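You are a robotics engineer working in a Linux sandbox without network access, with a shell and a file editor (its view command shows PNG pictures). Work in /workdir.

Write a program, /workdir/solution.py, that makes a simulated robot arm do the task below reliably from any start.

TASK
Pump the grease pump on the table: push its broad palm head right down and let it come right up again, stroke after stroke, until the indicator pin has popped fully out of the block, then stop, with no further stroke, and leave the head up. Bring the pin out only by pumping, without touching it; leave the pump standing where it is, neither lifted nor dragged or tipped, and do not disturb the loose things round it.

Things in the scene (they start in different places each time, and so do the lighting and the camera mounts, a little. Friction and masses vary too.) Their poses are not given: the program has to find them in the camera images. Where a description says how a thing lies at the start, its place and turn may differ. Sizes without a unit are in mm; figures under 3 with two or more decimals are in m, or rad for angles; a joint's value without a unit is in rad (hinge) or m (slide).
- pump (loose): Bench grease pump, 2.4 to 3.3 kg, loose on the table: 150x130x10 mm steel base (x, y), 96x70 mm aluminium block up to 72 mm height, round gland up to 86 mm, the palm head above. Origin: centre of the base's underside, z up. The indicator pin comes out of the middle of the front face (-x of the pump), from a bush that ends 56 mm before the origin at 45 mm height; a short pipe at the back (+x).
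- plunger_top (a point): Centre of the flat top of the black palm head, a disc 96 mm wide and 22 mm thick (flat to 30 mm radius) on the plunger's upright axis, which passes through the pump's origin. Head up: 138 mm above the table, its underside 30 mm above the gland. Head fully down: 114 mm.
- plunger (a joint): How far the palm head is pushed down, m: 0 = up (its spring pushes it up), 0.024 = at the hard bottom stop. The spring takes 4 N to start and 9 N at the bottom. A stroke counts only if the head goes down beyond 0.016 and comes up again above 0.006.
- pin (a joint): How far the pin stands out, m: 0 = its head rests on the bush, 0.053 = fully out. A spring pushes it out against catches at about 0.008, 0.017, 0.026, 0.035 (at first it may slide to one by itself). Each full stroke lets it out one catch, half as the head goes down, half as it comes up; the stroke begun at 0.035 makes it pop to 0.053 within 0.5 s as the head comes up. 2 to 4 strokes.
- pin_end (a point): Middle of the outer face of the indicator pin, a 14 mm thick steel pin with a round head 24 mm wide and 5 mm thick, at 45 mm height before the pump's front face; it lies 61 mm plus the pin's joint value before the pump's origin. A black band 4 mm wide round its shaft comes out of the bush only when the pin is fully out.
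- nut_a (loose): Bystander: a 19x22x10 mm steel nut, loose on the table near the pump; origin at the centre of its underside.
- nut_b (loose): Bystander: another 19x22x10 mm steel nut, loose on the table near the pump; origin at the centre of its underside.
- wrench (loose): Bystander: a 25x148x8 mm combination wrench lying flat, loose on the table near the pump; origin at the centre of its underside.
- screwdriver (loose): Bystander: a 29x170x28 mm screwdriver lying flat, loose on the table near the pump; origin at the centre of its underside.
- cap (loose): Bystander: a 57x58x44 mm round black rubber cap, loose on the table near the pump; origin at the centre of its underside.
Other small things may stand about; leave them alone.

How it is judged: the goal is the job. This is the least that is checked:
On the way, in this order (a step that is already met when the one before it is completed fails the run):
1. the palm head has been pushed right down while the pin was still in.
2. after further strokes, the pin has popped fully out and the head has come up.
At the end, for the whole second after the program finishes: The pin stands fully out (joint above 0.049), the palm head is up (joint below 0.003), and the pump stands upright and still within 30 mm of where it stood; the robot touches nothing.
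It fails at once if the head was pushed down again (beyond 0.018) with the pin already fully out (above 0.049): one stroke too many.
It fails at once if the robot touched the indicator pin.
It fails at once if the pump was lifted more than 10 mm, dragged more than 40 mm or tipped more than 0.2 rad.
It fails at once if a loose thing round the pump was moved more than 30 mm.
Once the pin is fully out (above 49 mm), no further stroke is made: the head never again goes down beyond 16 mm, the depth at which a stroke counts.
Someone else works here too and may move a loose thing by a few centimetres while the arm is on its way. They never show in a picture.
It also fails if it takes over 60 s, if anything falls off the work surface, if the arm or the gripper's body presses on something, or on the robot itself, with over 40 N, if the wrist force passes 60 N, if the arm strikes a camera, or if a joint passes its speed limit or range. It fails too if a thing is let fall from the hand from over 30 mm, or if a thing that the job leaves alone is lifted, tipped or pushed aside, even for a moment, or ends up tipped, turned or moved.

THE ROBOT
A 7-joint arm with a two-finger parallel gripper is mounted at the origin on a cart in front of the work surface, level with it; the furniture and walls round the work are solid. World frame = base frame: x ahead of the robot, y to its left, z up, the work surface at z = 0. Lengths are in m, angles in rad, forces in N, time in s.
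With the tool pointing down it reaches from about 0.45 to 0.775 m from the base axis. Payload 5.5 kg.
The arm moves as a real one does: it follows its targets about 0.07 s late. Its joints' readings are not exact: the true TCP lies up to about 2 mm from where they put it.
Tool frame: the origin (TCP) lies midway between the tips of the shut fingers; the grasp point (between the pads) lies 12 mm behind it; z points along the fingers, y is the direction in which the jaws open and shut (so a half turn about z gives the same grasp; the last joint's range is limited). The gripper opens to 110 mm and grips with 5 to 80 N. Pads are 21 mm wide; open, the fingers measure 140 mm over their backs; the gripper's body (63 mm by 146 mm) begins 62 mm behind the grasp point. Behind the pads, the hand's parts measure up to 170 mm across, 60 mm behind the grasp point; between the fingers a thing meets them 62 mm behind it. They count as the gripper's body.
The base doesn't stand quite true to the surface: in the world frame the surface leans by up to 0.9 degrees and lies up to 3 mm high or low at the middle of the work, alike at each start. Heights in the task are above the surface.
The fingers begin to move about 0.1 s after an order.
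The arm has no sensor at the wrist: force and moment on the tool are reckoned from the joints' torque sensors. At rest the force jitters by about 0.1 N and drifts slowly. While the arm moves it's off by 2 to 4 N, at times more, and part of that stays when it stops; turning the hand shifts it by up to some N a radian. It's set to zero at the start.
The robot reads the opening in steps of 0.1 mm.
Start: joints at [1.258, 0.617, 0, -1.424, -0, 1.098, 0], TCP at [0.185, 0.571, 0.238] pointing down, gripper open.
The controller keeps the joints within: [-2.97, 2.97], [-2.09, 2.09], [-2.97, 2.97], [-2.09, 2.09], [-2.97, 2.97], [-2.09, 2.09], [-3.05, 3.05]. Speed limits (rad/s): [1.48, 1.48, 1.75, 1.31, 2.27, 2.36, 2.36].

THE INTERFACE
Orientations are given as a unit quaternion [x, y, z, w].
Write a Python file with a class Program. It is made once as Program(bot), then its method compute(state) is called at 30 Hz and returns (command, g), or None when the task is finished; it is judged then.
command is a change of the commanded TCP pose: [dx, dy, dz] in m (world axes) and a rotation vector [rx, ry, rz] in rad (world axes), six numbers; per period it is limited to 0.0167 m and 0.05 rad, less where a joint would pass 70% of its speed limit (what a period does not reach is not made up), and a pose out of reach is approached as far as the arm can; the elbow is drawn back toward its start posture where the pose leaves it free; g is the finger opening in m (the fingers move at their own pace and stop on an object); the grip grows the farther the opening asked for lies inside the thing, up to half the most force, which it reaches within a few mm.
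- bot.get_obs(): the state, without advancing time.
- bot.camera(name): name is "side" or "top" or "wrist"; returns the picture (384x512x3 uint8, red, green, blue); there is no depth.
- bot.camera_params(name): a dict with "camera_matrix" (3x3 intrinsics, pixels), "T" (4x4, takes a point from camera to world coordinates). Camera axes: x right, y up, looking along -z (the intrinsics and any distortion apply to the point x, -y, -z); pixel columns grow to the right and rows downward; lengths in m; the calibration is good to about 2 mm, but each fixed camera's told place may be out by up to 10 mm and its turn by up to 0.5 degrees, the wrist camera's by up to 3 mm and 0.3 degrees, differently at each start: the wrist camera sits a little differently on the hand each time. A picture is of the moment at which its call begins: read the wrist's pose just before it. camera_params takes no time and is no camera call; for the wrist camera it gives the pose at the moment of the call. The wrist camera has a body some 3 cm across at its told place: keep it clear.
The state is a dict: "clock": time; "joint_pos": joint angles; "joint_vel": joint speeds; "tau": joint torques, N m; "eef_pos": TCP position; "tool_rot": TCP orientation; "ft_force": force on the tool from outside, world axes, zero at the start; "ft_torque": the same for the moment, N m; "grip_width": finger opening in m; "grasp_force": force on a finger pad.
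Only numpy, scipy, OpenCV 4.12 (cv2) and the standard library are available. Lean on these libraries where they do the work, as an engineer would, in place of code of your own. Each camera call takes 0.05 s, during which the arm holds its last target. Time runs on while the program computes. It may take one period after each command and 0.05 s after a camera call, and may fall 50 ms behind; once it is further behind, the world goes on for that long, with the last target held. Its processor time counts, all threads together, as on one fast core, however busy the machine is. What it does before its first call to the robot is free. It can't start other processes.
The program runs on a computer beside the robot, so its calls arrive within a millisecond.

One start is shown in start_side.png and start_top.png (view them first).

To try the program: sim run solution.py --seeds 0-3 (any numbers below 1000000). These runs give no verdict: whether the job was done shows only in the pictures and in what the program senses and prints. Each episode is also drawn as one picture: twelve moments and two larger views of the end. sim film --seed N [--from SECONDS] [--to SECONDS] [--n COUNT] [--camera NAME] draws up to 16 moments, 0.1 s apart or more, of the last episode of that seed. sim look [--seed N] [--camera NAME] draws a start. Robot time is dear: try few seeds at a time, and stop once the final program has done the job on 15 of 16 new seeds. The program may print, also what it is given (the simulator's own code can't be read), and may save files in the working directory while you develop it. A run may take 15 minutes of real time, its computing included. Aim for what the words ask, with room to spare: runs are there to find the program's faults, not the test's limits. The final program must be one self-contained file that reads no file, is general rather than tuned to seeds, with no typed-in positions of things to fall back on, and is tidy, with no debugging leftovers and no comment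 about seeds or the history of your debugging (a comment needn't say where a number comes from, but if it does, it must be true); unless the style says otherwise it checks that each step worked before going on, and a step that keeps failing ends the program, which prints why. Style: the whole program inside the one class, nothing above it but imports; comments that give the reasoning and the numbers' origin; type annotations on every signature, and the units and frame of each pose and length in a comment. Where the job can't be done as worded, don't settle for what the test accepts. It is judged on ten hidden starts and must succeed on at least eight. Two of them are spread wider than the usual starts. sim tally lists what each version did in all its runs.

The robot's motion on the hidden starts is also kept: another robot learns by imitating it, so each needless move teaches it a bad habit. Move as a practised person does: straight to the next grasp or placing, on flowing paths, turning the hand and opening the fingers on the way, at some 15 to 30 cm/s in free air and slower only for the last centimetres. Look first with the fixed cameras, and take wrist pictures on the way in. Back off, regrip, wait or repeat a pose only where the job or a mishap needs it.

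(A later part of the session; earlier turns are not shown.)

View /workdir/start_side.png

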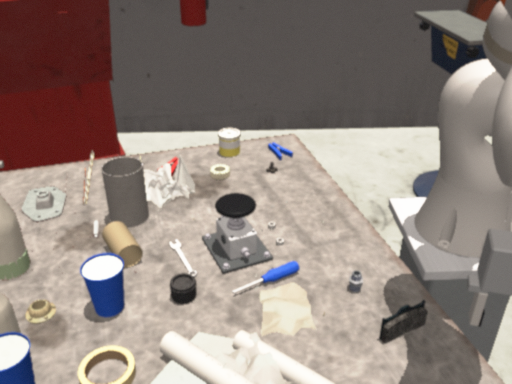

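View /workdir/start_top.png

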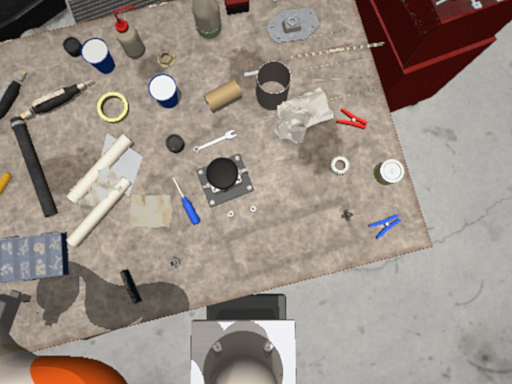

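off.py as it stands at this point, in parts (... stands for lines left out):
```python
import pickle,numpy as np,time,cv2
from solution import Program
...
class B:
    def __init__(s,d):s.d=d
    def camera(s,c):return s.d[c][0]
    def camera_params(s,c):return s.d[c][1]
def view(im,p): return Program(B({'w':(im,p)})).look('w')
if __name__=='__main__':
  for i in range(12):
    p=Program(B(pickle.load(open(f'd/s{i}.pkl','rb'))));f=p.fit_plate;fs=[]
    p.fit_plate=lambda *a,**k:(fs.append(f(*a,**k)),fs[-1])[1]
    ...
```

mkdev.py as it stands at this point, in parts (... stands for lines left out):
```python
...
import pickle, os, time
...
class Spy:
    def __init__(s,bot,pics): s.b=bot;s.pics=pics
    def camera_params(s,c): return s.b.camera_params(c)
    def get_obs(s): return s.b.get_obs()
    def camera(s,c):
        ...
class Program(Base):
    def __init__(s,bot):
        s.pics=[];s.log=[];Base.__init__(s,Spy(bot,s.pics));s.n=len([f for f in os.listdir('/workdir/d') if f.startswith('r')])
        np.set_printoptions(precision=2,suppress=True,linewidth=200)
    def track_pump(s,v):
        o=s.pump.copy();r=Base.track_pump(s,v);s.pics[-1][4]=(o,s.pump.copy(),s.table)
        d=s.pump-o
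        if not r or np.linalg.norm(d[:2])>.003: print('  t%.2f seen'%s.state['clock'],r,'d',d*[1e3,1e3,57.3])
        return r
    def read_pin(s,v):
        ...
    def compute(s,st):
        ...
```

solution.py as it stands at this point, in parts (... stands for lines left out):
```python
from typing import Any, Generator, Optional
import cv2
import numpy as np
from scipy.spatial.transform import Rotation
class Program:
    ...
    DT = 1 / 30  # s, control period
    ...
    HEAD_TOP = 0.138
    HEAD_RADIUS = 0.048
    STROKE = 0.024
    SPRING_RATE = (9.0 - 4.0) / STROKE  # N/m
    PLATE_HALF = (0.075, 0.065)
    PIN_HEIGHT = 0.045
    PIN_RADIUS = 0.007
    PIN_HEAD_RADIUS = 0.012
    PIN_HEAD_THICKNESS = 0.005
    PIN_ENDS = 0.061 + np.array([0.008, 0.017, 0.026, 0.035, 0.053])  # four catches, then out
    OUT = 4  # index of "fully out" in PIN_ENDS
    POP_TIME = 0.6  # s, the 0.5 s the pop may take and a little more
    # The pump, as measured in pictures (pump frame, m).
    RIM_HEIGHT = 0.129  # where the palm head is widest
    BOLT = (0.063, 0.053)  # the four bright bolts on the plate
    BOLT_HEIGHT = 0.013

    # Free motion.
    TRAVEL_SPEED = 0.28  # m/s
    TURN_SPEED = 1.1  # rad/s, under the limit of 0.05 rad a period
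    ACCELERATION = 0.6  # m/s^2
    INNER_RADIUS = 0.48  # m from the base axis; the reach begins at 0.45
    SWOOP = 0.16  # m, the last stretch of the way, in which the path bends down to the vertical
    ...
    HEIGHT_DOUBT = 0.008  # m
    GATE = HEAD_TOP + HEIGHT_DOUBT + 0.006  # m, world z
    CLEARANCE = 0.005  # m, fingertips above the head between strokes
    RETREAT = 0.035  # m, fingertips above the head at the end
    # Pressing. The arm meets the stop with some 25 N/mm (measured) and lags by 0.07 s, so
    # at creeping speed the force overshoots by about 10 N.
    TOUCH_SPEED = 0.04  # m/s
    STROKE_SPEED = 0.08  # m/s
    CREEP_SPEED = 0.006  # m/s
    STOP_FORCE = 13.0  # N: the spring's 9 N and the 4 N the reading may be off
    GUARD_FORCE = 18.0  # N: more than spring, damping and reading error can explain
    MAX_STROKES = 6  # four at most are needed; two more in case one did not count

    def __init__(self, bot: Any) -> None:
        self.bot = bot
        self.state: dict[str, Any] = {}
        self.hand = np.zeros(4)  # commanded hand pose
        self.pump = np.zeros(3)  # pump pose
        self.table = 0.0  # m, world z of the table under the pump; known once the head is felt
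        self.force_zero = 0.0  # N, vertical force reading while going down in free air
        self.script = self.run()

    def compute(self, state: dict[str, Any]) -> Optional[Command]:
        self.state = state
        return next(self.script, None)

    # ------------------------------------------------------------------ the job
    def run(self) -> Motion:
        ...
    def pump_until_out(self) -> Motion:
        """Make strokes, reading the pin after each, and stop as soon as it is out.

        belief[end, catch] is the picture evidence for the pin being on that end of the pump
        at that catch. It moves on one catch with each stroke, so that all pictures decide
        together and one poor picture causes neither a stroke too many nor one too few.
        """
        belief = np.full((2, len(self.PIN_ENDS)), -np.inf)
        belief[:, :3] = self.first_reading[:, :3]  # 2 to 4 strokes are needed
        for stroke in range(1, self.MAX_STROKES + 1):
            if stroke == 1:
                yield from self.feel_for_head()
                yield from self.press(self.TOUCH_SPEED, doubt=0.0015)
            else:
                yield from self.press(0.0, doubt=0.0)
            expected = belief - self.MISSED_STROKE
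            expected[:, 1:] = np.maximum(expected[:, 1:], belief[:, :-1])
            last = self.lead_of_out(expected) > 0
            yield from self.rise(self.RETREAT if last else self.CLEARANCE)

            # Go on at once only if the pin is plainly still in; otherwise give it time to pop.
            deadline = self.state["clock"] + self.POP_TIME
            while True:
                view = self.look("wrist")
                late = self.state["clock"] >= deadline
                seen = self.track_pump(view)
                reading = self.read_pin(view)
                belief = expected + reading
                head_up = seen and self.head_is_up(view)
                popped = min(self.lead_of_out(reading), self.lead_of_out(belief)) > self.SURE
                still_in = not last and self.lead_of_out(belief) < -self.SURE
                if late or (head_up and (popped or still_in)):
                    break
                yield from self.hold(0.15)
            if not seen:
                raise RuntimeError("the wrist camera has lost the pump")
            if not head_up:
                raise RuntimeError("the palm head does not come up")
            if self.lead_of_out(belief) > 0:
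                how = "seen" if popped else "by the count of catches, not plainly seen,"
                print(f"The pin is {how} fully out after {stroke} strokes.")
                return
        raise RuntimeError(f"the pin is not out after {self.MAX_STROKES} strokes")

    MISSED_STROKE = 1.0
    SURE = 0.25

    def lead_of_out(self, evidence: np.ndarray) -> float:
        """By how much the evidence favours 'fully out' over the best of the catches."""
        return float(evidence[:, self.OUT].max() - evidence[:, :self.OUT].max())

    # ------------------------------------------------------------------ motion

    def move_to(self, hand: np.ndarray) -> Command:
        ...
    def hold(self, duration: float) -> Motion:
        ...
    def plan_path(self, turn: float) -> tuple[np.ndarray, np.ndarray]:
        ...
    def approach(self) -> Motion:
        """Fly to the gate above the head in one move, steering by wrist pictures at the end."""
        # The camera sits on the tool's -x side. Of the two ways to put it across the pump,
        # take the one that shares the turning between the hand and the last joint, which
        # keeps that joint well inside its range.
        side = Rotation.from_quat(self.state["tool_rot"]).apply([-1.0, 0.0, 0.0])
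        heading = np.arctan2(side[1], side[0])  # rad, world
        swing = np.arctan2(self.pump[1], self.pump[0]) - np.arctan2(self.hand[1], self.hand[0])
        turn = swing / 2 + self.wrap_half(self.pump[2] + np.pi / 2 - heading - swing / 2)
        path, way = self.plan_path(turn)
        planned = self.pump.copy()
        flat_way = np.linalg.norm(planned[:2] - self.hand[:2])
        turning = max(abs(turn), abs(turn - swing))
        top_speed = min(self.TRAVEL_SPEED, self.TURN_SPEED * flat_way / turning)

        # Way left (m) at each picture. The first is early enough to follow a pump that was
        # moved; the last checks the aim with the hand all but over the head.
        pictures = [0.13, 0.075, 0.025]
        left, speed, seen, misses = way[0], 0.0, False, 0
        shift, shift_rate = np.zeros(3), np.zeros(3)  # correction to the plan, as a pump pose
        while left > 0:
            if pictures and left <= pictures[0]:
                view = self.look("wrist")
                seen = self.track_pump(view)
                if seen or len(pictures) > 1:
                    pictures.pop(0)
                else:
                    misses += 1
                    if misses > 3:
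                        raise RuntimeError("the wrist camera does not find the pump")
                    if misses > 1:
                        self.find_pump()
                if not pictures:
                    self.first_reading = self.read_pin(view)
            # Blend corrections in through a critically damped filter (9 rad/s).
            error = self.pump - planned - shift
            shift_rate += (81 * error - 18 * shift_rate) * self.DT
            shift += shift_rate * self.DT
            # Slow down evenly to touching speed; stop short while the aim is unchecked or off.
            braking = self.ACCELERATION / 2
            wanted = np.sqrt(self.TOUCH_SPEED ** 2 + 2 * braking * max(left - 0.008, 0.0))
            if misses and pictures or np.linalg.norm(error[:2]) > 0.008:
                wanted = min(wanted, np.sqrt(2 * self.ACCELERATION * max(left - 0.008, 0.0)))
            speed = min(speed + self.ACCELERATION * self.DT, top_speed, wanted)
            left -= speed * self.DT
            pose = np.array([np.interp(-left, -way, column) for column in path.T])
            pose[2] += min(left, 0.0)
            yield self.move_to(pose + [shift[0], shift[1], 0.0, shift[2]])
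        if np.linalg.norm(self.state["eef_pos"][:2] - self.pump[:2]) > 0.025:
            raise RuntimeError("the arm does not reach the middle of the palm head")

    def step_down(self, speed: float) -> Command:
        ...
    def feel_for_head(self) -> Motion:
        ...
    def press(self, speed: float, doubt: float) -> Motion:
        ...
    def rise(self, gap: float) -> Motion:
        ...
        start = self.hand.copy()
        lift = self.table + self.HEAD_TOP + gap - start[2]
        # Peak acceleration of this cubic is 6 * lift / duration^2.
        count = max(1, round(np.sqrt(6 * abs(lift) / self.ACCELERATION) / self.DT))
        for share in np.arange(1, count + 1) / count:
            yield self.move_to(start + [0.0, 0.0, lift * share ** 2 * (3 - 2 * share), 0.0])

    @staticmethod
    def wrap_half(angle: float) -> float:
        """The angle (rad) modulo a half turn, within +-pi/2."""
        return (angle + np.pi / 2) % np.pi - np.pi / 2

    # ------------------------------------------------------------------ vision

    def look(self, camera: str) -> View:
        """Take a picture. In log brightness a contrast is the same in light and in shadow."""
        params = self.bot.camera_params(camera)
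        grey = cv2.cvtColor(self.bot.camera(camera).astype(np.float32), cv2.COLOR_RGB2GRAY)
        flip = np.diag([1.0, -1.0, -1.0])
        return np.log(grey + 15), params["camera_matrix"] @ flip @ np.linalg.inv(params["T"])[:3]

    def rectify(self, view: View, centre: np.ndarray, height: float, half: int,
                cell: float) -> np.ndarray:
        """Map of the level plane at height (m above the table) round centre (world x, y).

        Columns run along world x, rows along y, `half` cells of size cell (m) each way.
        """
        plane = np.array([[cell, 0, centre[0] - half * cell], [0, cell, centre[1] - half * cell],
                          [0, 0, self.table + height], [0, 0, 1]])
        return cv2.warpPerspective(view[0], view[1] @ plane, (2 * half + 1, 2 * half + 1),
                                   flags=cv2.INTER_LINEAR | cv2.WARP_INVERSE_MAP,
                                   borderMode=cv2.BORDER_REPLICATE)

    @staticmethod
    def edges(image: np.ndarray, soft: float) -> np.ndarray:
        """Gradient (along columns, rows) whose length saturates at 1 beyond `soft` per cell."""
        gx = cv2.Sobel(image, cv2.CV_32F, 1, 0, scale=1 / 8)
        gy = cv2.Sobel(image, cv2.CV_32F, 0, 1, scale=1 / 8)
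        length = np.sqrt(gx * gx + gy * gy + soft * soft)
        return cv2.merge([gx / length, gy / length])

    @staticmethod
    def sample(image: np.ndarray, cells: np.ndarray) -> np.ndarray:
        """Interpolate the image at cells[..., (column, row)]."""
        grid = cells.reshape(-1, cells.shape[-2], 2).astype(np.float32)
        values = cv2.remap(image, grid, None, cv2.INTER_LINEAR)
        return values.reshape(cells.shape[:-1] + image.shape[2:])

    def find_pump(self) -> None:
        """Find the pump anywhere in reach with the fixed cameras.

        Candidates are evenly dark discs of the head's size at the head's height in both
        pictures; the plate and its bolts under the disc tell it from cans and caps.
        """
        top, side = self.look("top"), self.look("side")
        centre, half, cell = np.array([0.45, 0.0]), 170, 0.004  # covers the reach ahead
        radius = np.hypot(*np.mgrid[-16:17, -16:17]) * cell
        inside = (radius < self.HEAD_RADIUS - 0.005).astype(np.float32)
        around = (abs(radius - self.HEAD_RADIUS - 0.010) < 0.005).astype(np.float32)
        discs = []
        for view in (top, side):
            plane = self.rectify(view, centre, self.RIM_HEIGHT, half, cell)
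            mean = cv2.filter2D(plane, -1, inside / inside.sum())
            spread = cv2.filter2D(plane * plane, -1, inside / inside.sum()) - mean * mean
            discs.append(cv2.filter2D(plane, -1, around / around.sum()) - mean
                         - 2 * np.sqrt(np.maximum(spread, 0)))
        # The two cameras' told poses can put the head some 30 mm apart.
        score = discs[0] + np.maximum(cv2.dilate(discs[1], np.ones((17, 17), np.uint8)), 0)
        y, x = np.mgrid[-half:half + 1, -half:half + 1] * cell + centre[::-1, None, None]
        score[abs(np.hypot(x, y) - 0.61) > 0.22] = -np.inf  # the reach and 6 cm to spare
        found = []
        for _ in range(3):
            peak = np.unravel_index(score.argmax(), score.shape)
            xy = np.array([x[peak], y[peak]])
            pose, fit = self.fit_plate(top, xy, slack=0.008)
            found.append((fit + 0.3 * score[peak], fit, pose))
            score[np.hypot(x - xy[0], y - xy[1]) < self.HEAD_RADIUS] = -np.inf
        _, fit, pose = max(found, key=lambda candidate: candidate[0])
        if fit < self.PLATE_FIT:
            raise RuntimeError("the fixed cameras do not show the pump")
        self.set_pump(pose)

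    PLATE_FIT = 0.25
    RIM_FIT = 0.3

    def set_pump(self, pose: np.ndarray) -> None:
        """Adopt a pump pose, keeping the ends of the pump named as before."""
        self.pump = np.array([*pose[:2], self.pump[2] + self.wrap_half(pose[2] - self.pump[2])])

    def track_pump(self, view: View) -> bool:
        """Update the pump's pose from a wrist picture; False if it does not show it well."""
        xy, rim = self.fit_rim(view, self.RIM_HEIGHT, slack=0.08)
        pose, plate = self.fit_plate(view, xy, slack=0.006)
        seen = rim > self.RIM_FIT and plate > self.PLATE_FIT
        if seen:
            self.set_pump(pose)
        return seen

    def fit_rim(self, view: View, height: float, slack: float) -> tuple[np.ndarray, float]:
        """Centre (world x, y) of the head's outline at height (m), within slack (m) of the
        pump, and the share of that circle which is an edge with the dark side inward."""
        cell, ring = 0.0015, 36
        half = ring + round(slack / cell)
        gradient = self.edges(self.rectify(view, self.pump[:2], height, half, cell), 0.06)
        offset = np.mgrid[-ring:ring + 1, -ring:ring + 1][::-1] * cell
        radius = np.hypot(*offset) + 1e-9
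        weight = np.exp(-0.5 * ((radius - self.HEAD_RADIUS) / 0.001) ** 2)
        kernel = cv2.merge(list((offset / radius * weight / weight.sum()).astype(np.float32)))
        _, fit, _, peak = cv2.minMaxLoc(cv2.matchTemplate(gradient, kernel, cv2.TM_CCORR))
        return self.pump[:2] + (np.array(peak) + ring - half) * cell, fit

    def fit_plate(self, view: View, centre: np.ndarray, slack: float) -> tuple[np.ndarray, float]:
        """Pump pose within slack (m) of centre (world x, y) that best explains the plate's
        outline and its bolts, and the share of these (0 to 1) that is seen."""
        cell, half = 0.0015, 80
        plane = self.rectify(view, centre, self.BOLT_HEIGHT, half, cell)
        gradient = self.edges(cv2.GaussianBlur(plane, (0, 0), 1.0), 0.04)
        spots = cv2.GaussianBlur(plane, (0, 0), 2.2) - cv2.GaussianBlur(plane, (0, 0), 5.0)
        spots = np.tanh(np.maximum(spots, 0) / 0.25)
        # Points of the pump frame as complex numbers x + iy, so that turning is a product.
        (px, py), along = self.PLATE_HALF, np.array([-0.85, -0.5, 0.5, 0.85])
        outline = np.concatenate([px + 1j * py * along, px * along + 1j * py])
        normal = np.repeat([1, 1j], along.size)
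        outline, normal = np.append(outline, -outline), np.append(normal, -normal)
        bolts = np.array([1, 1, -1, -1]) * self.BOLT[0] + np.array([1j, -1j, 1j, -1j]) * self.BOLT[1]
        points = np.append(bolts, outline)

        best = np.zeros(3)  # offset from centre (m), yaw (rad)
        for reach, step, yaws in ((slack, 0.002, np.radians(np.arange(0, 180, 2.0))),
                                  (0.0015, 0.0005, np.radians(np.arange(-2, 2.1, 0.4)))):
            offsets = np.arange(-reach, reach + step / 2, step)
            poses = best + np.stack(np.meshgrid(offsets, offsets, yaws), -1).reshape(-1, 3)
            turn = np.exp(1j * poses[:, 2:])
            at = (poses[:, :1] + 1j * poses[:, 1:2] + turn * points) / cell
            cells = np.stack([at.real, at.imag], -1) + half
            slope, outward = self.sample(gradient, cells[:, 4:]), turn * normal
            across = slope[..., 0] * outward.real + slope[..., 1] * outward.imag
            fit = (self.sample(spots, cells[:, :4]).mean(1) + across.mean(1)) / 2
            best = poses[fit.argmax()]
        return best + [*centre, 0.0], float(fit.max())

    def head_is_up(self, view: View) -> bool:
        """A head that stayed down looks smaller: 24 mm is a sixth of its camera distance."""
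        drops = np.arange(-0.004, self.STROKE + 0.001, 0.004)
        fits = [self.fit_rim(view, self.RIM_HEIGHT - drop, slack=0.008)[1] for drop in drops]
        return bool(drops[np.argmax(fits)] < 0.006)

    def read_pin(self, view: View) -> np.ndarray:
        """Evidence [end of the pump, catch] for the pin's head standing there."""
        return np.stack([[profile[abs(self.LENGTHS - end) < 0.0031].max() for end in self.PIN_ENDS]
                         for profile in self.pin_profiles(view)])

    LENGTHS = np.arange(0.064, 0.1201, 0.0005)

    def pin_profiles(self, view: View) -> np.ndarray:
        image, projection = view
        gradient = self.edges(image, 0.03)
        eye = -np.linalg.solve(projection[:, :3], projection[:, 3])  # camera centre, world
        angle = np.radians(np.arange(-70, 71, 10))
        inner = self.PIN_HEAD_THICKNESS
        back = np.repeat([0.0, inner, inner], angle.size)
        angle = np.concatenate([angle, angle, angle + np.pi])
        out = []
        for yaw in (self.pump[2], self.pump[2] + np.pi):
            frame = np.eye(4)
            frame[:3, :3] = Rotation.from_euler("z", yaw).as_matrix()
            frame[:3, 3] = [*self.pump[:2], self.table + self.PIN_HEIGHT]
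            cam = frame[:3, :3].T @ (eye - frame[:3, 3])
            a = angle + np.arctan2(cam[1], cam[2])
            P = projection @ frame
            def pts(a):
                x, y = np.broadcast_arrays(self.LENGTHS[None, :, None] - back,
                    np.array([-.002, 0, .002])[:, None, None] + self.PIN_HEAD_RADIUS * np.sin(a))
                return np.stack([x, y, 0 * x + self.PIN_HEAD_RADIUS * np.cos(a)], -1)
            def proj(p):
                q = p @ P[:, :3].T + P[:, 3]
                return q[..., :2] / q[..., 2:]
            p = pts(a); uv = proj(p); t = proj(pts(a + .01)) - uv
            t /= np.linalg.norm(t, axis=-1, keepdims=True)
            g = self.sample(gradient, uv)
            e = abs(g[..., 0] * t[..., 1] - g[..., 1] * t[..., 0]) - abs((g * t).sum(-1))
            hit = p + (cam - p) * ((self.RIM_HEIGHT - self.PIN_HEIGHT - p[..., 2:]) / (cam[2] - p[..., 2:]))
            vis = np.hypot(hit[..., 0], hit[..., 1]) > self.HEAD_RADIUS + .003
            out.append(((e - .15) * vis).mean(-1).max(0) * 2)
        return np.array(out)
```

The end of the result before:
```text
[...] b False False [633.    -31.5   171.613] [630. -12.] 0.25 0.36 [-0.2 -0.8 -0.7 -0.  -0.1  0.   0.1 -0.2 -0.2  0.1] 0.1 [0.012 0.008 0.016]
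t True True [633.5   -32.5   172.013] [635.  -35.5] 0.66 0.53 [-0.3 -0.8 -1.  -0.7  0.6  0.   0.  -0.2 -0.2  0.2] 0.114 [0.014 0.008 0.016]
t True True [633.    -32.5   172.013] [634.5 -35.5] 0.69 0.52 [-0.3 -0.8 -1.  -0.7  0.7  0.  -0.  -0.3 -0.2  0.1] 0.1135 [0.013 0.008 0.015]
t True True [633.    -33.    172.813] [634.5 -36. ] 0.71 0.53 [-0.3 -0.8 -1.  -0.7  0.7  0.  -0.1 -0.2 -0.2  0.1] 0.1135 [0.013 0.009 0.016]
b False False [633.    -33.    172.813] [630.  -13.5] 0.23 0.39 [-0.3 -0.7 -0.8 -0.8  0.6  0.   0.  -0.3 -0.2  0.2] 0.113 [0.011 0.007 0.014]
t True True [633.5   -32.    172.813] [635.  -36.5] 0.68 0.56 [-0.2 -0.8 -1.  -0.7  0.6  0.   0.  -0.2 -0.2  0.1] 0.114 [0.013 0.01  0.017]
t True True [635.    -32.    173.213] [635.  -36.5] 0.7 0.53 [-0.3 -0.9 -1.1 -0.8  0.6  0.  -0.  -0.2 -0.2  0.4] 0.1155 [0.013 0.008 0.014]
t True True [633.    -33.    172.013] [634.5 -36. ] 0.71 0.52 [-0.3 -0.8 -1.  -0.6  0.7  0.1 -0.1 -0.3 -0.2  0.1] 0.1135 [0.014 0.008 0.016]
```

```bash
cd /workdir; python3 - <<'E'
s=open('solution.py').read()
a=s.index("        found = []\n"); 
s=s[:a]+'''        found = []
        for _ in range(3):
            peak = np.unravel_index(score.argmax(), score.shape)
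            guess = np.array([x[peak], y[peak], 0.0])
            pose, fit = self.fit_pump(top, guess, slack=0.012, yaw_slack=np.pi / 2)
            found.append((fit + 0.2 * score[peak], fit, pose))
            score[np.hypot(x - guess[0], y - guess[1]) < self.HEAD_RADIUS] = -np.inf
        _, fit, pose = max(found, key=lambda candidate: candidate[0])
        if fit < self.GOOD_FIT:
            raise RuntimeError("the fixed cameras do not show the pump")
        self.set_pump(pose)

    def track_pump(self, view: View) -> bool:
        """Update the pump's pose from a wrist picture; False if it does not show it well.

        The search is wide enough for a pump that someone has shifted and turned a little.
        """
        pose, fit = self.fit_pump(view, self.pump, slack=0.075, yaw_slack=0.6)
        if fit >= self.GOOD_FIT:
            self.set_pump(pose)
        return fit >= self.GOOD_FIT

    def set_pump(self, pose: np.ndarray) -> None:
        """Adopt a pump pose, keeping the ends of the pump named as before."""
        self.pump = np.array([*pose[:2], self.pump[2] + self.wrap_half(pose[2] - self.pump[2])])

    def rim_map(self, view: View, centre: np.ndarray, height: float, reach: int) -> np.ndarray:
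        """How much of the head's outline (0 to 1) shows at height (m above the table), for
        each place of its axis up to `reach` cells round centre (world x, y)."""
        ring = round(self.HEAD_RADIUS / self.CELL) + 3
        slope = self.edges(self.rectify(view, centre, height, reach + ring, self.CELL), 0.06)
        y, x = np.mgrid[-ring:ring + 1, -ring:ring + 1] * self.CELL
        weight = np.exp(-0.5 * ((np.hypot(x, y) - self.HEAD_RADIUS) / 0.001) ** 2)
        outward = np.exp(1j * np.arctan2(y, x))
        # Matching the doubled angle as well shuts out edges that cross the circle askew.
        field = self.channels(slope, slope * slope)
        kernel = self.channels(outward * weight, outward * outward * weight)
        return cv2.matchTemplate(field, kernel, cv2.TM_CCORR) / (2 * weight.sum())

    def fit_pump(self, view: View, guess: np.ndarray, slack: float,
                 yaw_slack: float) -> tuple[np.ndarray, float]:
        """Best pump pose within slack (m) and yaw_slack (rad) of the guessed one, and how
        much (0 to 1) of the head's outline, the plate's outline and the bolts it explains."""
        reach, margin = round(slack / self.CELL), round(0.105 / self.CELL)
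        plane = self.rectify(view, guess, self.PLATE_HEIGHT, reach + margin, self.CELL)
        slope = self.edges(cv2.GaussianBlur(plane, (0, 0), 0.8), 0.05)
        spots = cv2.GaussianBlur(plane, (0, 0), 2.0) - cv2.GaussianBlur(plane, (0, 0), 5.0)
        spots = np.tanh(np.maximum(spots, 0) / 0.2)
        # The head stands 12 cm above the plate, so errors of tilt shift the two by a cell or so.
        rim = cv2.dilate(self.rim_map(view, guess, self.RIM_HEIGHT, reach), np.ones((3, 3)))

        # Points and directions of the pump frame are complex, x + iy: turning is a product.
        (px, py), (bx, by) = self.PLATE_HALF, self.BOLT
        along = np.array([-0.85, -0.55, 0.55, 0.85])  # spares the pin and the pipe
        outline = np.concatenate([px + 1j * py * along, px * along + 1j * py])
        brighter = np.repeat([1, 1j], along.size)  # the plate is darker than the table
        outline, brighter = np.append(outline, -outline), np.append(brighter, -brighter)
        bolts = np.array([bx + 1j * by, bx - 1j * by, -bx + 1j * by, -bx - 1j * by])

        def window(image: np.ndarray, point: complex) -> np.ndarray:
            """The image under one point of the pump (m), for every place of the pump."""
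            row, column = (margin + round(v / self.CELL) for v in (point.imag, point.real))
            return image[row:row + 2 * reach + 1, column:column + 2 * reach + 1]

        fit, place, yaw = -np.inf, 0j, 0.0
        for angle in guess[2] + np.arange(-yaw_slack, yaw_slack, 0.04):
            turn = np.exp(1j * angle)
            edge = sum(window(slope, turn * p) * np.conj(n) for p, n in zip(outline, brighter))
            bolt = sum(window(spots, turn * p) for p in bolts)
            total = (rim + (edge / turn).real / outline.size + bolt / bolts.size) / 3
            _, best, _, (column, row) = cv2.minMaxLoc(total)
            if best > fit:
                fit, place, yaw = best, complex(column - reach, row - reach) * self.CELL, angle

        # Refine below a cell, on the outlines of the plate and of the bolts' washers.
        spokes = np.exp(2j * np.pi * np.arange(8) / 8)
        outline = np.append(outline, bolts[:, None] + self.WASHER_RADIUS * spokes)
        brighter = np.append(brighter, np.tile(-spokes, bolts.size))
        steps = np.linspace(-1, 1, 11)
        dx, dy, dyaw = (v.reshape(-1, 1) for v in np.meshgrid(steps, steps, steps))
        places, yaws = place + 0.003 * (dx + 1j * dy), yaw + 0.04 * dyaw
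        cells = (places + np.exp(1j * yaws) * outline) / self.CELL + (reach + margin) * (1 + 1j)
        sharp = self.sample(self.edges(plane, 0.25), cells)
        k = (sharp * np.conj(np.exp(1j * yaws) * brighter)).real.sum(1).argmax()
        return np.array([guess[0] + places[k, 0].real, guess[1] + places[k, 0].imag, yaws[k, 0]]), fit

    def head_is_up(self, view: View) -> bool:
        """A head that stayed down looks smaller: 24 mm is a sixth of its camera distance."""
        drops = np.arange(-0.004, self.STROKE + 0.001, 0.004)  # m
        fits = [self.rim_map(view, self.pump, self.RIM_HEIGHT - drop, 4).max() for drop in drops]
        return bool(drops[np.argmax(fits)] < 0.006)

    def read_pin(self, view: View) -> np.ndarray:
        """Evidence [end of the pump, catch] for the pin standing there; about 1 if plain."""
        slope = self.edges(view[0], 0.025)
        profiles = [self.pin_profile(view, slope, self.pump[2] + half) for half in (0.0, np.pi)]
        near = abs(self.PIN_LENGTHS - self.PIN_ENDS[:, None]) < 0.003
        return np.array([[profile[cells].max() for cells in near] for profile in profiles])

    def pin_profile(self, view: View, slope: np.ndarray, yaw: float) -> np.ndarray:
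        """Evidence for each of PIN_LENGTHS that the pin, pointing along yaw (world), ends there.

        Steel may look lighter or darker than the table, so only the direction of edges is
        used: the rims of the pin's head, and the lengthwise shading of the shaft up to it.
        """
        frame = np.eye(4)  # pin frame -> world: on the plunger's axis, x along the pin, z up
        frame[:3, :3] = Rotation.from_euler("z", yaw).as_matrix()
        frame[:3, 3] = [*self.pump[:2], self.table + self.PIN_HEIGHT]
        projection = view[1] @ frame
        eye = -np.linalg.solve(projection[:, :3], projection[:, 3])  # camera, pin frame
        facing = np.arctan2(eye[1], eye[2])  # rad round the pin, the side the camera sees
        sideways = np.array([-0.002, 0.0, 0.002])[:, None, None]  # m, doubt about the pin's axis

        def point(x: np.ndarray, radius: float, angle: np.ndarray) -> np.ndarray:
            """Points (pin frame, m) at x along the pin and at angle (rad) round it."""
            y, z = radius * np.sin(facing + angle), radius * np.cos(facing + angle)
            return np.stack(np.broadcast_arrays(x, sideways + y, z), -1)

        def pixel(points: np.ndarray) -> np.ndarray:
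            u, v, w = np.moveaxis(points @ projection[:, :3].T + projection[:, 3], -1, 0)
            return (u + 1j * v) / w

        def support(points: np.ndarray, ahead: np.ndarray) -> np.ndarray:
            """Mean agreement of the picture with lines from points toward points just ahead;
            negative on bare table, zero where the palm head hides them."""
            at = pixel(points)
            run = pixel(ahead) - at
            agreement = -((self.sample(slope, at) * abs(run) / run) ** 2).real
            share = (self.RIM_HEIGHT - self.PIN_HEIGHT - points[..., 2:]) / (eye[2] - points[..., 2:])
            passing = np.linalg.norm((points + share * (eye - points))[..., :2], axis=-1)
            return ((agreement - 0.1) * (passing > self.HEAD_RADIUS + 0.002)).mean(-1)

        # Seen from over the pump: the near half of the outer rim and all of the inner one.
        x = self.PIN_LENGTHS[:, None]
        arc = np.radians(np.arange(-70, 71, 14))
        rim_x = x - np.repeat([0.0, self.PIN_HEAD_THICKNESS, self.PIN_HEAD_THICKNESS], arc.size)
        rim_angle = np.concatenate([arc, arc, arc + np.pi])
        head = support(point(rim_x, self.PIN_HEAD_RADIUS, rim_angle),
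                       point(rim_x, self.PIN_HEAD_RADIUS, rim_angle + 0.01))
        # The shaft shows up to about 10 mm short of the end; 20 mm of it weigh as much as half a head.
        across = np.arcsin(np.linspace(-1, 1, 9))
        shaft = support(point(x - 0.010, self.PIN_RADIUS, across),
                        point(x - 0.009, self.PIN_RADIUS, across))
        step = self.PIN_LENGTHS[1] - self.PIN_LENGTHS[0]
        return (2 * head + np.cumsum(shaft, -1) * step / 0.02).max(0)
'''
a=s.index("    @staticmethod\n    def edges");b=s.index("    def find_pump")
s=s[:a]+'''    @staticmethod
    def edges(image: np.ndarray, soft: float) -> np.ndarray:
        """Gradient as d/dcolumn + i d/drow, its length levelling off at 1 beyond `soft` a cell."""
        gx = cv2.Sobel(image, cv2.CV_32F, 1, 0, scale=1 / 8)
        gy = cv2.Sobel(image, cv2.CV_32F, 0, 1, scale=1 / 8)
        length = np.sqrt(gx * gx + gy * gy + soft * soft)
        return cv2.merge([gx / length, gy / length]).view(np.complex64)[..., 0]

    @staticmethod
    def channels(*fields: np.ndarray) -> np.ndarray:
        """Complex arrays as the float channels that OpenCV takes."""
        return np.stack(fields, -1).astype(np.complex64).view(np.float32)

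    def sample(self, field: np.ndarray, cells: np.ndarray) -> np.ndarray:
        """Interpolate a complex image at cells given as column + i row."""
        grid = self.channels(cells.reshape(-1, cells.shape[-1]))
        values = cv2.remap(self.channels(field), grid, None, cv2.INTER_LINEAR)
        return values.view(np.complex64).reshape(cells.shape)

'''+s[b:]
s=s.replace('''    BOLT_HEIGHT = 0.013
''','''    WASHER_RADIUS = 0.008  # round each bolt
    PLATE_HEIGHT = 0.011  # plate and washers
''').replace('''    MISSED_STROKE = 1.0
    SURE = 0.25

''','').replace('''did not count

''','''did not count

    # Vision.
    CELL = 0.0015  # m, grid of the pump search
    GOOD_FIT = 0.3
    PIN_LENGTHS = np.arange(0.064, 0.1185, 0.0005)  # m from the plunger's axis to the pin's end
    MISSED_STROKE = 1.0
    SURE = 0.25

''',1)
open('solution.py','w').write(s)
s=open('off.py').read()
s=s.replace('fit_plate;','fit_pump;').replace('p.fit_plate=','p.fit_pump=')
s=s[:s.index("    xy,rim=")]+'''    pr=p.pin_profile(v,p.edges(v[0],.025),p.pump[2])
    print(q[0],s,h,fs[-1][0]*[1e3,1e3,57.3],round(fs[-1][1],2),r.round(1).ravel(),p.PIN_LENGTHS[pr.argmax()].round(4),np.diff([t,t1,t2,t3]))
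'''
open('off.py','w').write(s)
E
python3 off.py
```

```text
0 [ 0.638 -0.034 -7.953] [0.824 0.181 0.167] 0.175
1 [ 0.561 -0.    10.383] [0.823 0.193 0.061] 0.173
2 [ 0.536 -0.234 56.681] [0.836 0.209 0.265] 0.156
3 [  0.589  -0.222 -29.956] [0.769 0.232 0.219] 0.164
4 [ 0.608 -0.029 70.433] [0.865 0.257 0.232] 0.157
5 [  0.653  -0.138 -57.46 ] [0.693 0.209 0.207] 0.173
6 [  0.602  -0.063 -79.463] [0.825 0.226 0.04 ] 0.15
7 [  0.569  -0.06  -47.375] [0.853 0.215 0.216] 0.169
8 [ 0.582 -0.13   7.633] [0.804 0.208 0.221] 0.161
9 [ 0.495  0.132 -1.535] [0.813 0.217 0.215] 0.163
10 [ 0.566 -0.024  4.882] [0.817 0.217 0.039] 0.167
11 [ 0.562 -0.164 75.017] [0.801 0.195 0.138] 0.148
a False False [620.3    16.8   135.174] 0.19 [-0.1 -0.2 -0.3 -0.3 -0.3 -0.1 -0.2 -0.2 -0.3 -0.3] 0.0685 [0.047 0.016 0.025]
a True True [624.8    37.8   200.725] 0.31 [-0.1  0.1  0.1  0.1 -0.4  0.1  0.  -0.3 -0.3 -0.5] 0.083 [0.042 0.011 0.024]
a True True [632.9   -32.4   172.305] 0.56 [-0.   1.   0.3 -0.3 -0.3  0.3 -0.1 -0.3 -0.3 -0. ] 0.0785 [0.045 0.013 0.027]
a True True [633.8   -33.3   172.763] 0.58 [ 0.1  0.6  0.5 -0.1 -0.3  0.   0.  -0.3 -0.2  0. ] 0.0795 [0.047 0.012 0.027]
h True True [633.8   -33.3   172.763] 0.56 [-0.1  0.8  0.7  0.1 -0.2  0.1 -0.  -0.2 -0.2  0. ] 0.079 [0.043 0.015 0.03 ]
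b True False [634.7   -33.3   173.221] 0.43 [-0.4  0.3  1.   0.2 -0.1  0.  -0.  -0.2 -0.2  0.2] 0.084 [0.044 0.014 0.03 ]
t True True [633.8   -33.3   172.763] 0.56 [-0.4 -0.2  1.2  0.9  0.1  0.1 -0.  -0.2 -0.2  0.2] 0.088 [0.048 0.015 0.029]
t True True [634.4   -33.3   173.221] 0.54 [-0.4 -0.2  1.2  1.   0.1  0.   0.  -0.2 -0.2  0.2] 0.0885 [0.055 0.016 0.028]
t True True [634.4   -33.3   173.221] 0.55 [-0.3 -0.2  1.2  1.   0.1  0.  -0.  -0.2 -0.2  0.2] 0.0885 [0.05  0.013 0.026]
b True False [634.7   -33.6   173.221] 0.43 [-0.4 -0.4  0.4  1.2  0.1  0.  -0.  -0.2 -0.2  0.2] 0.093 [0.046 0.013 0.028]
t True True [633.8   -33.    172.763] 0.52 [-0.4 -0.5  0.1  1.1  0.5  0.  -0.  -0.2 -0.2  0.2] 0.097 [0.045 0.013 0.028]
t True True [633.8   -33.6   172.763] 0.55 [-0.4 -0.6  0.1  1.3  0.5  0.1 -0.  -0.2 -0.2  0.2] 0.097 [0.055 0.017 0.032]
t True True [633.8   -33.    172.763] 0.52 [-0.4 -0.5  0.1  1.2  0.5  0.  -0.  -0.2 -0.2  0.2] 0.097 [0.046 0.011 0.029]
b True False [635.    -33.6   173.221] 0.43 [-0.4 -0.8 -0.2  0.6  0.7  0.  -0.  -0.2 -0.2  0.2] 0.1025 [0.044 0.009 0.026]
t True True [633.5   -33.    172.305] 0.52 [-0.5 -0.7 -0.5  0.1  1.9  0.  -0.  -0.1 -0.2  0.2] 0.114 [0.041 0.012 0.027]
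t True True [634.1   -33.3   172.763] 0.55 [-0.3 -0.7 -0.4  0.   2.1  0.  -0.  -0.2 -0.2  0.3] 0.1145 [0.046 0.011 0.029]
t True True [634.7   -33.3   173.221] 0.56 [-0.2 -0.7 -0.5 -0.1  2.   0.  -0.  -0.2 -0.2  0.2] 0.1155 [0.039 0.013 0.025]
b True False [634.7   -33.6   173.221] 0.43 [-0.3 -0.8 -0.4 -0.1  1.8  0.  -0.  -0.2 -0.2  0.3] 0.115 [0.049 0.011 0.026]
t True True [633.8   -33.    172.763] 0.56 [-0.4 -0.6 -0.3 -0.   1.9  0.  -0.  -0.2 -0.2  0.1] 0.1145 [0.042 0.011 0.025]
t True True [634.1   -33.    173.221] 0.53 [-0.4 -0.6 -0.5  0.   2.   0.  -0.  -0.2 -0.2  0.2] 0.115 [0.046 0.012 0.028]
t True True [632.9   -33.    171.846] 0.54 [-0.6 -0.6 -0.4  0.2  2.   0.1 -0.  -0.2 -0.1 -0. ] 0.1135 [0.039 0.012 0.029]
```

```bash
cd /workdir; python3 - <<'E'
s=open('solution.py').read()
s=s.replace("GOOD_FIT = 0.3","GOOD_FIT = 0.4")
s=s.replace("def track_pump(self, view: View) -> bool:","def track_pump(self, view: View, slack: float) -> bool:")
s=s.replace("slack=0.075, yaw_slack=0.6","slack, yaw_slack=slack / self.PLATE_HALF[0] * 0.6")
s=s.replace("seen = self.track_pump(view)\n                reading","seen = self.track_pump(view, 0.015) or self.track_pump(view, 0.075)\n                reading")
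s=s.replace("seen = self.track_pump(view)\n","seen = self.track_pump(view, 0.075)\n")
s=s.replace("return ((agreement - 0.1) *","return ((agreement - 0.2) *")
open('solution.py','w').write(s)
s=open('mkdev.py').read()
s=s.replace("track_pump(s,v)","track_pump(s,v,k)")
open('mkdev.py','w').write(s)
E
python3 mkdev.py; sim run dev.py --seeds 1-5
```

```text
seed 1: ran (8.05 s)
  peaks (forces smoothed over 0.04 s; joint_speed as a share of its limit): {'wrist_N': 16.51, 'joint_speed': 0.36}
  printed:
      t2.43 seen False d [0. 0. 0.]
      t2.72 seen True d [  5.4  -10.5    0.46]
      t3.07 pin [-0.15 -0.61  0.79  0.21 -0.51] [-0.46 -0.06 -0.39 -0.41  0.  ] table 0.0
      t5.22 pin [ 0.04 -0.25 -0.21  0.7  -0.41] [-0.1  -0.1  -0.6  -0.55 -0.25] table 1.8
      t6.70 pin [ 0.   -0.49 -0.5  -0.54  1.14] [-0.26 -0.12 -0.43 -0.44 -0.04] table 1.8
    The pin is seen fully out after 2 strokes.
    rec 0 pump [ 0.57 -0.01  0.18] maxcpu 0.067 first 0.153
seed 2: ran (11.57 s, 0.06 s of it while the program computed)
  peaks (forces smoothed over 0.04 s; joint_speed as a share of its limit): {'wrist_N': 16.75, 'joint_speed': 0.35}
  printed:
      t3.29 seen True d [-7.5  -1.5  -0.46]
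      t3.92 pin [ 0.23  0.07 -0.28 -0.45 -0.6 ] [-0.29  0.   -0.35 -0.52 -0.66] table 0.0
      t6.24 pin [ 0.03  0.57  0.12 -0.4  -0.83] [-0.31 -0.17 -0.43 -0.55 -0.5 ] table -1.4
      t7.49 pin [ 0.   -0.1   0.59  0.06 -0.77] [-0.28 -0.19 -0.47 -0.59 -0.54] table -1.4
      t8.74 pin [ 0.   -0.23 -0.25  0.74 -0.32] [-0.29 -0.13 -0.42 -0.55 -0.45] table -1.5
      t10.22 pin [ 0.   -0.59 -1.01 -0.69  1.31] [-0.16 -0.05 -0.38 -0.55 -0.44] table -1.4
    The pin is seen fully out after 4 strokes.
    rec 0 pump [ 0.58 -0.22 -0.53] maxcpu 0.067 first 0.187
seed 3: ran (9.08 s, 0.07 s of it while the program computed)
  peaks (forces smoothed over 0.04 s; joint_speed as a share of its limit): {'wrist_N': 19.07, 'joint_speed': 0.35}
  printed:
      t3.27 seen True d [ 0.6 11.1  0. ]
      t3.90 pin [-0.2   0.14  0.06 -0.67 -0.16] [ 0.16  0.24  0.68 -0.34 -0.84] table 0.0
      t6.25 pin [-0.02 -0.19 -0.55 -0.61 -0.3 ] [ 0.17  0.21 -0.25  0.64 -0.72] table -1.6
      t7.73 pin [ 0.06 -0.08 -0.35 -0.58 -0.15] [ 0.26  0.19 -0.21 -0.79  0.74] table -1.6
    The pin is seen fully out after 2 strokes.
    rec 0 pump [ 0.54 -0.22  0.98] maxcpu 0.073 first 0.204
seed 4: ran (9.8 s, 0.07 s of it while the program computed)
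  peaks (forces smoothed over 0.04 s; joint_speed as a share of its limit): {'wrist_N': 16.6, 'joint_speed': 0.34}
  printed:
      t2.80 seen True d [9.6 0.6 0. ]
      t3.43 pin [ 0.08  0.29  0.04 -0.51 -0.73] [-0.11  0.31 -0.47 -0.61 -0.49] table 0.0
      t5.72 pin [ 0.08  0.    0.66 -0.34 -0.77] [-0.03 -0.28 -0.34 -0.55 -0.81] table 1.0
      t6.97 pin [ 0.09  0.08 -0.23  0.45 -0.65] [-0.08 -0.24 -0.43 -0.6  -0.78] table 1.0
      t8.45 pin [ 0.15 -0.07 -0.41 -0.69  0.82] [ 0.03 -0.12 -0.52 -0.77 -0.67] table 1.1
    The pin is seen fully out after 3 strokes.
    rec 0 pump [ 0.61 -0.06 -1.38] maxcpu 0.066 first 0.193
seed 5: ran (9.6 s)
  peaks (forces smoothed over 0.04 s; joint_speed as a share of its limit): {'wrist_N': 16.69, 'joint_speed': 0.35}
  printed:
      t2.63 seen True d [3.6 1.5 0. ]
      t3.27 pin [-0.66  0.64  0.07 -0.22 -0.45] [ 0.19  0.3  -0.22 -0.31 -0.15] table 0.0
      t5.52 pin [-0.74 -0.52  0.85  0.36 -0.25] [ 0.17  0.2  -0.26 -0.18 -0.38] table 1.5
      t6.77 pin [-0.8  -0.72 -0.24  1.02  0.06] [ 0.16  0.16 -0.24 -0.17 -0.28] table 1.6
      t8.25 pin [-0.53 -0.93 -0.74 -0.33  1.21] [ 0.2   0.16 -0.12 -0.34 -0.2 ] table 1.6
    The pin is seen fully out after 3 strokes.
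    rec 1 pump [ 0.61 -0.03  1.22] maxcpu 0.074 first 0.169
seed 1 drawn, picture: /workdir/pics/film_20_1.png
seed 2 drawn, picture: /workdir/pics/film_20_2.png
seed 3 drawn, picture: /workdir/pics/film_20_3.png
seed 4 drawn, picture: /workdir/pics/film_20_4.png
seed 5 drawn, picture: /workdir/pics/film_20_5.png
5 run
```

View /workdir/pics/film_20_3.png

```bash
cd /workdir; sed -i "s/s.n=len(.*$/s.n='%d'%(time.time()*1000%1e8)+os.urandom(1).hex()/" mkdev.py; cat > tr.py <<'E'
import pickle,sys,numpy as np
np.set_printoptions(precision=1,suppress=True,linewidth=200)
log,pics=pickle.load(open(sys.argv[1],'rb'))
for i,(st,h,c) in enumerate(log):
    if i and float(sys.argv[2])<st['clock']<float(sys.argv[3]):
        v=(st['eef_pos']-log[i-1][0]['eef_pos'])/(st['clock']-log[i-1][0]['clock'])
        print('%.2f'%st['clock'],st['eef_pos']*1e3,'cmdz %.1f'%(h[2]*1e3),'v %.0f'%(np.linalg.norm(v)*1e3),'F %.1f'%st['ft_force'][2])
E
python3 tr.py d/r1.pkl 2.2 7
```

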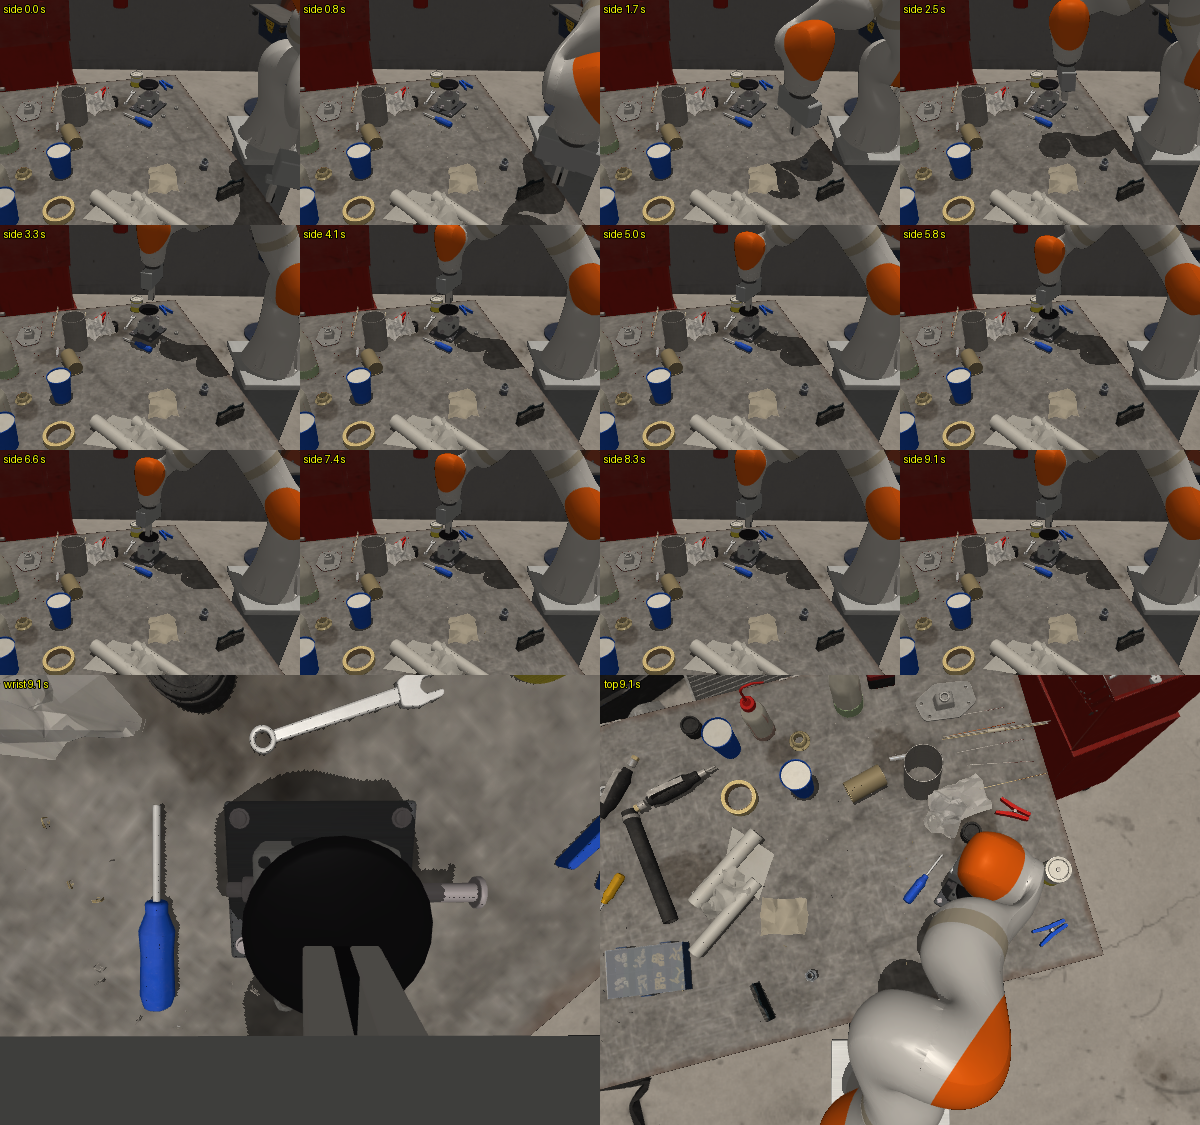

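```text
2.23 [487.4 148.5 237.5] cmdz 237.5 v 280 F -0.8
2.27 [492.7 140.8 237.5] cmdz 237.5 v 279 F 0.4
2.30 [498.  133.2 237.5] cmdz 237.5 v 280 F 1.2
2.33 [503.3 125.5 237.5] cmdz 237.5 v 280 F 0.4
2.37 [508.6 117.8 237.5] cmdz 237.4 v 280 F 1.1
2.40 [513.8 110.1 237.5] cmdz 237.0 v 280 F 0.6
2.43 [519.1 102.3 237.5] cmdz 236.2 v 281 F 0.4
2.47 [524.4  94.6 237.2] cmdz 235.2 v 279 F 1.3
2.50 [529.6  86.9 236.7] cmdz 233.9 v 281 F 2.6
2.53 [534.8  79.3 236. ] cmdz 232.3 v 280 F 1.4
2.57 [540.   71.6 234.9] cmdz 230.3 v 279 F 0.6
2.60 [545.2  63.9 233.5] cmdz 228.0 v 281 F 1.1
2.63 [550.4  56.3 231.8] cmdz 225.5 v 280 F 0.4
2.72 [558.9  43.1 228.2] cmdz 222.8 v 194 F 1.4
2.75 [561.7  39.5 226.8] cmdz 219.8 v 145 F 1.7
2.78 [565.8  34.3 224.8] cmdz 216.7 v 207 F 3.0
2.82 [570.4  28.4 222.2] cmdz 213.4 v 237 F 0.0
2.85 [574.9  22.4 219.3] cmdz 209.9 v 243 F -0.2
2.88 [579.2  16.5 216.1] cmdz 206.4 v 237 F 0.1
2.92 [583.2  11.1 212.8] cmdz 202.7 v 227 F 1.4
3.00 [589.3   2.2 206.6] cmdz 199.0 v 148 F 1.8
3.03 [591.2  -0.1 204.6] cmdz 195.2 v 110 F 3.4
3.07 [593.8  -3.3 201.7] cmdz 191.4 v 151 F 1.0
3.10 [596.4  -6.9 198.3] cmdz 187.6 v 169 F 1.8
3.13 [598.9 -10.4 194.6] cmdz 183.9 v 171 F 2.4
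3.17 [601.1 -13.6 190.8] cmdz 180.3 v 162 F 0.8
3.20 [603.1 -16.5 187. ] cmdz 176.8 v 154 F -0.1
3.23 [604.8 -18.9 183.3] cmdz 173.6 v 142 F 0.6
3.27 [606.2 -21.  179.7] cmdz 170.5 v 131 F 0.5
3.35 [608.  -23.9 173.8] cmdz 167.7 v 83 F 2.3
3.38 [608.7 -24.5 172.1] cmdz 165.1 v 56 F 2.2
3.42 [609.3 -25.2 169.8] cmdz 162.9 v 74 F 0.5
3.45 [609.9 -25.9 167.3] cmdz 161.0 v 80 F -0.1
3.48 [610.2 -26.5 164.9] cmdz 159.5 v 76 F 0.3
3.52 [610.5 -26.9 162.7] cmdz 158.1 v 67 F 0.1
3.55 [610.7 -27.2 160.8] cmdz 156.8 v 57 F 0.4
3.58 [610.8 -27.4 159.2] cmdz 155.5 v 48 F 1.4
3.62 [611.  -27.5 157.9] cmdz 154.2 v 42 F 0.9
3.65 [611.1 -27.6 156.5] cmdz 152.8 v 40 F 0.3
3.68 [611.1 -27.6 155.2] cmdz 151.5 v 39 F 1.8
3.72 [611.2 -27.7 153.9] cmdz 150.2 v 40 F 1.3
3.75 [611.2 -27.7 152.6] cmdz 148.8 v 39 F 0.9
3.78 [611.2 -27.7 151.2] cmdz 147.5 v 40 F 1.3
3.82 [611.2 -27.7 149.9] cmdz 146.2 v 40 F 0.9
3.85 [611.2 -27.7 148.6] cmdz 144.8 v 40 F 1.9
3.88 [611.2 -27.7 147.2] cmdz 143.5 v 40 F 2.4
3.92 [611.2 -27.7 145.9] cmdz 142.2 v 40 F 0.0
3.95 [611.2 -27.7 144.6] cmdz 140.8 v 40 F 1.1
3.98 [611.2 -27.7 143.2] cmdz 139.5 v 40 F 1.9
4.02 [611.2 -27.7 141.9] cmdz 138.2 v 40 F 1.6
4.05 [611.2 -27.7 140.6] cmdz 136.8 v 40 F 2.0
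4.08 [611.2 -27.7 139.3] cmdz 135.5 v 40 F 6.0
4.12 [611.3 -27.7 138. ] cmdz 134.2 v 38 F 7.1
4.15 [611.3 -27.7 136.7] cmdz 132.8 v 39 F 6.0
4.18 [611.3 -27.6 135.4] cmdz 131.5 v 39 F 6.9
4.22 [611.3 -27.6 134.1] cmdz 130.2 v 40 F 6.9
4.25 [611.3 -27.6 132.8] cmdz 128.2 v 40 F 8.0
4.28 [611.3 -27.6 131.4] cmdz 125.5 v 41 F 8.4
4.32 [611.3 -27.6 129.8] cmdz 123.2 v 49 F 9.7
4.35 [611.3 -27.6 127.7] cmdz 121.2 v 63 F 10.2
4.38 [611.3 -27.5 125.4] cmdz 119.6 v 69 F 8.0
4.42 [611.3 -27.5 123.2] cmdz 118.5 v 66 F 9.3
4.45 [611.3 -27.5 121.3] cmdz 117.9 v 57 F 9.7
4.48 [611.2 -27.5 119.8] cmdz 117.5 v 45 F 9.1
4.52 [611.3 -27.5 118.8] cmdz 117.3 v 30 F 8.9
4.55 [611.3 -27.5 118.2] cmdz 117.1 v 19 F 9.2
4.58 [611.3 -27.4 117.7] cmdz 116.9 v 13 F 10.3
4.62 [611.3 -27.4 117.5] cmdz 116.7 v 8 F 10.0
4.65 [611.3 -27.4 117.3] cmdz 116.5 v 6 F 9.9
4.68 [611.3 -27.4 117.1] cmdz 116.3 v 6 F 9.9
4.72 [611.3 -27.4 116.9] cmdz 116.1 v 6 F 9.7
4.75 [611.3 -27.4 116.7] cmdz 115.9 v 6 F 9.9
4.78 [611.3 -27.4 116.5] cmdz 115.7 v 6 F 9.8
4.82 [611.3 -27.4 116.3] cmdz 115.5 v 6 F 9.8
4.85 [611.3 -27.4 116.1] cmdz 115.3 v 6 F 9.6
4.88 [611.3 -27.4 115.9] cmdz 115.1 v 6 F 9.5
4.92 [611.3 -27.4 115.7] cmdz 114.9 v 5 F 9.4
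4.95 [611.3 -27.4 115.5] cmdz 116.0 v 5 F 17.9
4.98 [611.3 -27.4 115.6] cmdz 116.4 v 1 F 17.7
5.02 [611.3 -27.4 115.8] cmdz 117.3 v 8 F 7.2
5.05 [611.2 -27.4 116.2] cmdz 118.7 v 12 F 6.6
5.08 [611.2 -27.4 116.9] cmdz 120.5 v 19 F 6.0
5.12 [611.2 -27.4 117.9] cmdz 122.6 v 30 F 4.3
5.15 [611.2 -27.5 119.3] cmdz 125.1 v 43 F 4.4
5.18 [611.2 -27.5 121.1] cmdz 127.6 v 56 F 2.5
5.22 [611.2 -27.5 123.3] cmdz 130.3 v 64 F 2.6
5.25 [611.2 -27.5 125.7] cmdz 132.9 v 72 F 1.7
5.28 [611.2 -27.5 128.2] cmdz 135.5 v 76 F 0.6
5.32 [611.2 -27.6 130.8] cmdz 137.9 v 78 F 1.1
5.35 [611.2 -27.6 133.5] cmdz 140.1 v 79 F 2.9
5.38 [611.2 -27.6 136. ] cmdz 141.9 v 75 F -0.4
5.42 [611.2 -27.6 138.3] cmdz 143.3 v 69 F -0.8
5.45 [611.3 -27.7 140.3] cmdz 144.2 v 62 F -1.6
5.48 [611.3 -27.7 142. ] cmdz 144.5 v 51 F -0.7
5.52 [611.3 -27.7 143.3] cmdz 143.9 v 39 F 0.4
5.60 [611.3 -27.7 144.5] cmdz 142.5 v 14 F -0.7
5.63 [611.4 -27.7 144.3] cmdz 140.5 v 8 F -0.0
5.67 [611.4 -27.7 143.4] cmdz 137.9 v 25 F 0.2
5.70 [611.4 -27.7 142. ] cmdz 135.2 v 44 F 1.5
5.73 [611.4 -27.7 139.9] cmdz 132.5 v 62 F 2.9
5.77 [611.4 -27.7 137.5] cmdz 129.9 v 71 F 6.9
5.80 [611.4 -27.7 134.9] cmdz 127.2 v 78 F 6.3
5.83 [611.4 -27.6 132.3] cmdz 124.5 v 78 F 8.8
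5.87 [611.4 -27.6 129.6] cmdz 122.1 v 80 F 8.6
5.90 [611.4 -27.6 127. ] cmdz 120.0 v 79 F 8.6
5.93 [611.4 -27.6 124.4] cmdz 118.2 v 77 F 6.8
5.97 [611.4 -27.5 122.1] cmdz 116.9 v 70 F 9.4
6.00 [611.4 -27.5 120.1] cmdz 116.2 v 61 F 9.8
6.03 [611.4 -27.5 118.5] cmdz 115.7 v 48 F 8.9
6.07 [611.4 -27.4 117.3] cmdz 115.4 v 36 F 9.2
6.10 [611.4 -27.4 116.5] cmdz 115.2 v 23 F 9.0
6.13 [611.4 -27.4 116. ] cmdz 115.0 v 15 F 9.4
6.17 [611.4 -27.4 115.7] cmdz 114.8 v 9 F 9.6
6.20 [611.4 -27.4 115.6] cmdz 116.1 v 5 F 18.6
6.23 [611.4 -27.4 115.6] cmdz 116.4 v 1 F 17.9
6.27 [611.4 -27.4 115.9] cmdz 117.3 v 9 F 5.4
6.30 [611.4 -27.4 116.3] cmdz 118.7 v 13 F 5.8
6.33 [611.4 -27.4 116.9] cmdz 120.5 v 19 F 5.4
6.37 [611.3 -27.4 117.9] cmdz 122.7 v 30 F 4.3
6.40 [611.3 -27.5 119.4] cmdz 125.1 v 43 F 2.7
6.43 [611.3 -27.4 121.2] cmdz 127.7 v 55 F 2.4
6.47 [611.3 -27.5 123.3] cmdz 130.3 v 64 F 1.8
6.50 [611.3 -27.5 125.7] cmdz 133.0 v 71 F 1.9
6.53 [611.3 -27.5 128.3] cmdz 135.5 v 77 F 1.4
6.57 [611.3 -27.6 130.9] cmdz 138.0 v 79 F 1.3
6.60 [611.3 -27.6 133.5] cmdz 140.1 v 79 F 1.6
6.63 [611.3 -27.6 136. ] cmdz 141.9 v 75 F 0.6
6.67 [611.3 -27.7 138.3] cmdz 143.3 v 69 F 1.1
6.70 [611.3 -27.7 140.4] cmdz 144.2 v 61 F 0.5
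6.73 [611.3 -27.7 142.1] cmdz 144.6 v 52 F -0.0
6.77 [611.3 -27.7 143.3] cmdz 143.9 v 37 F 1.2
6.85 [611.3 -27.7 144.5] cmdz 142.6 v 14 F -0.5
6.88 [611.4 -27.7 144.3] cmdz 140.6 v 8 F 0.3
6.92 [611.4 -27.7 143.5] cmdz 137.9 v 24 F 0.6
6.95 [611.4 -27.7 142. ] cmdz 135.2 v 44 F 1.4
6.98 [611.4 -27.7 139.9] cmdz 132.6 v 62 F 0.6
```

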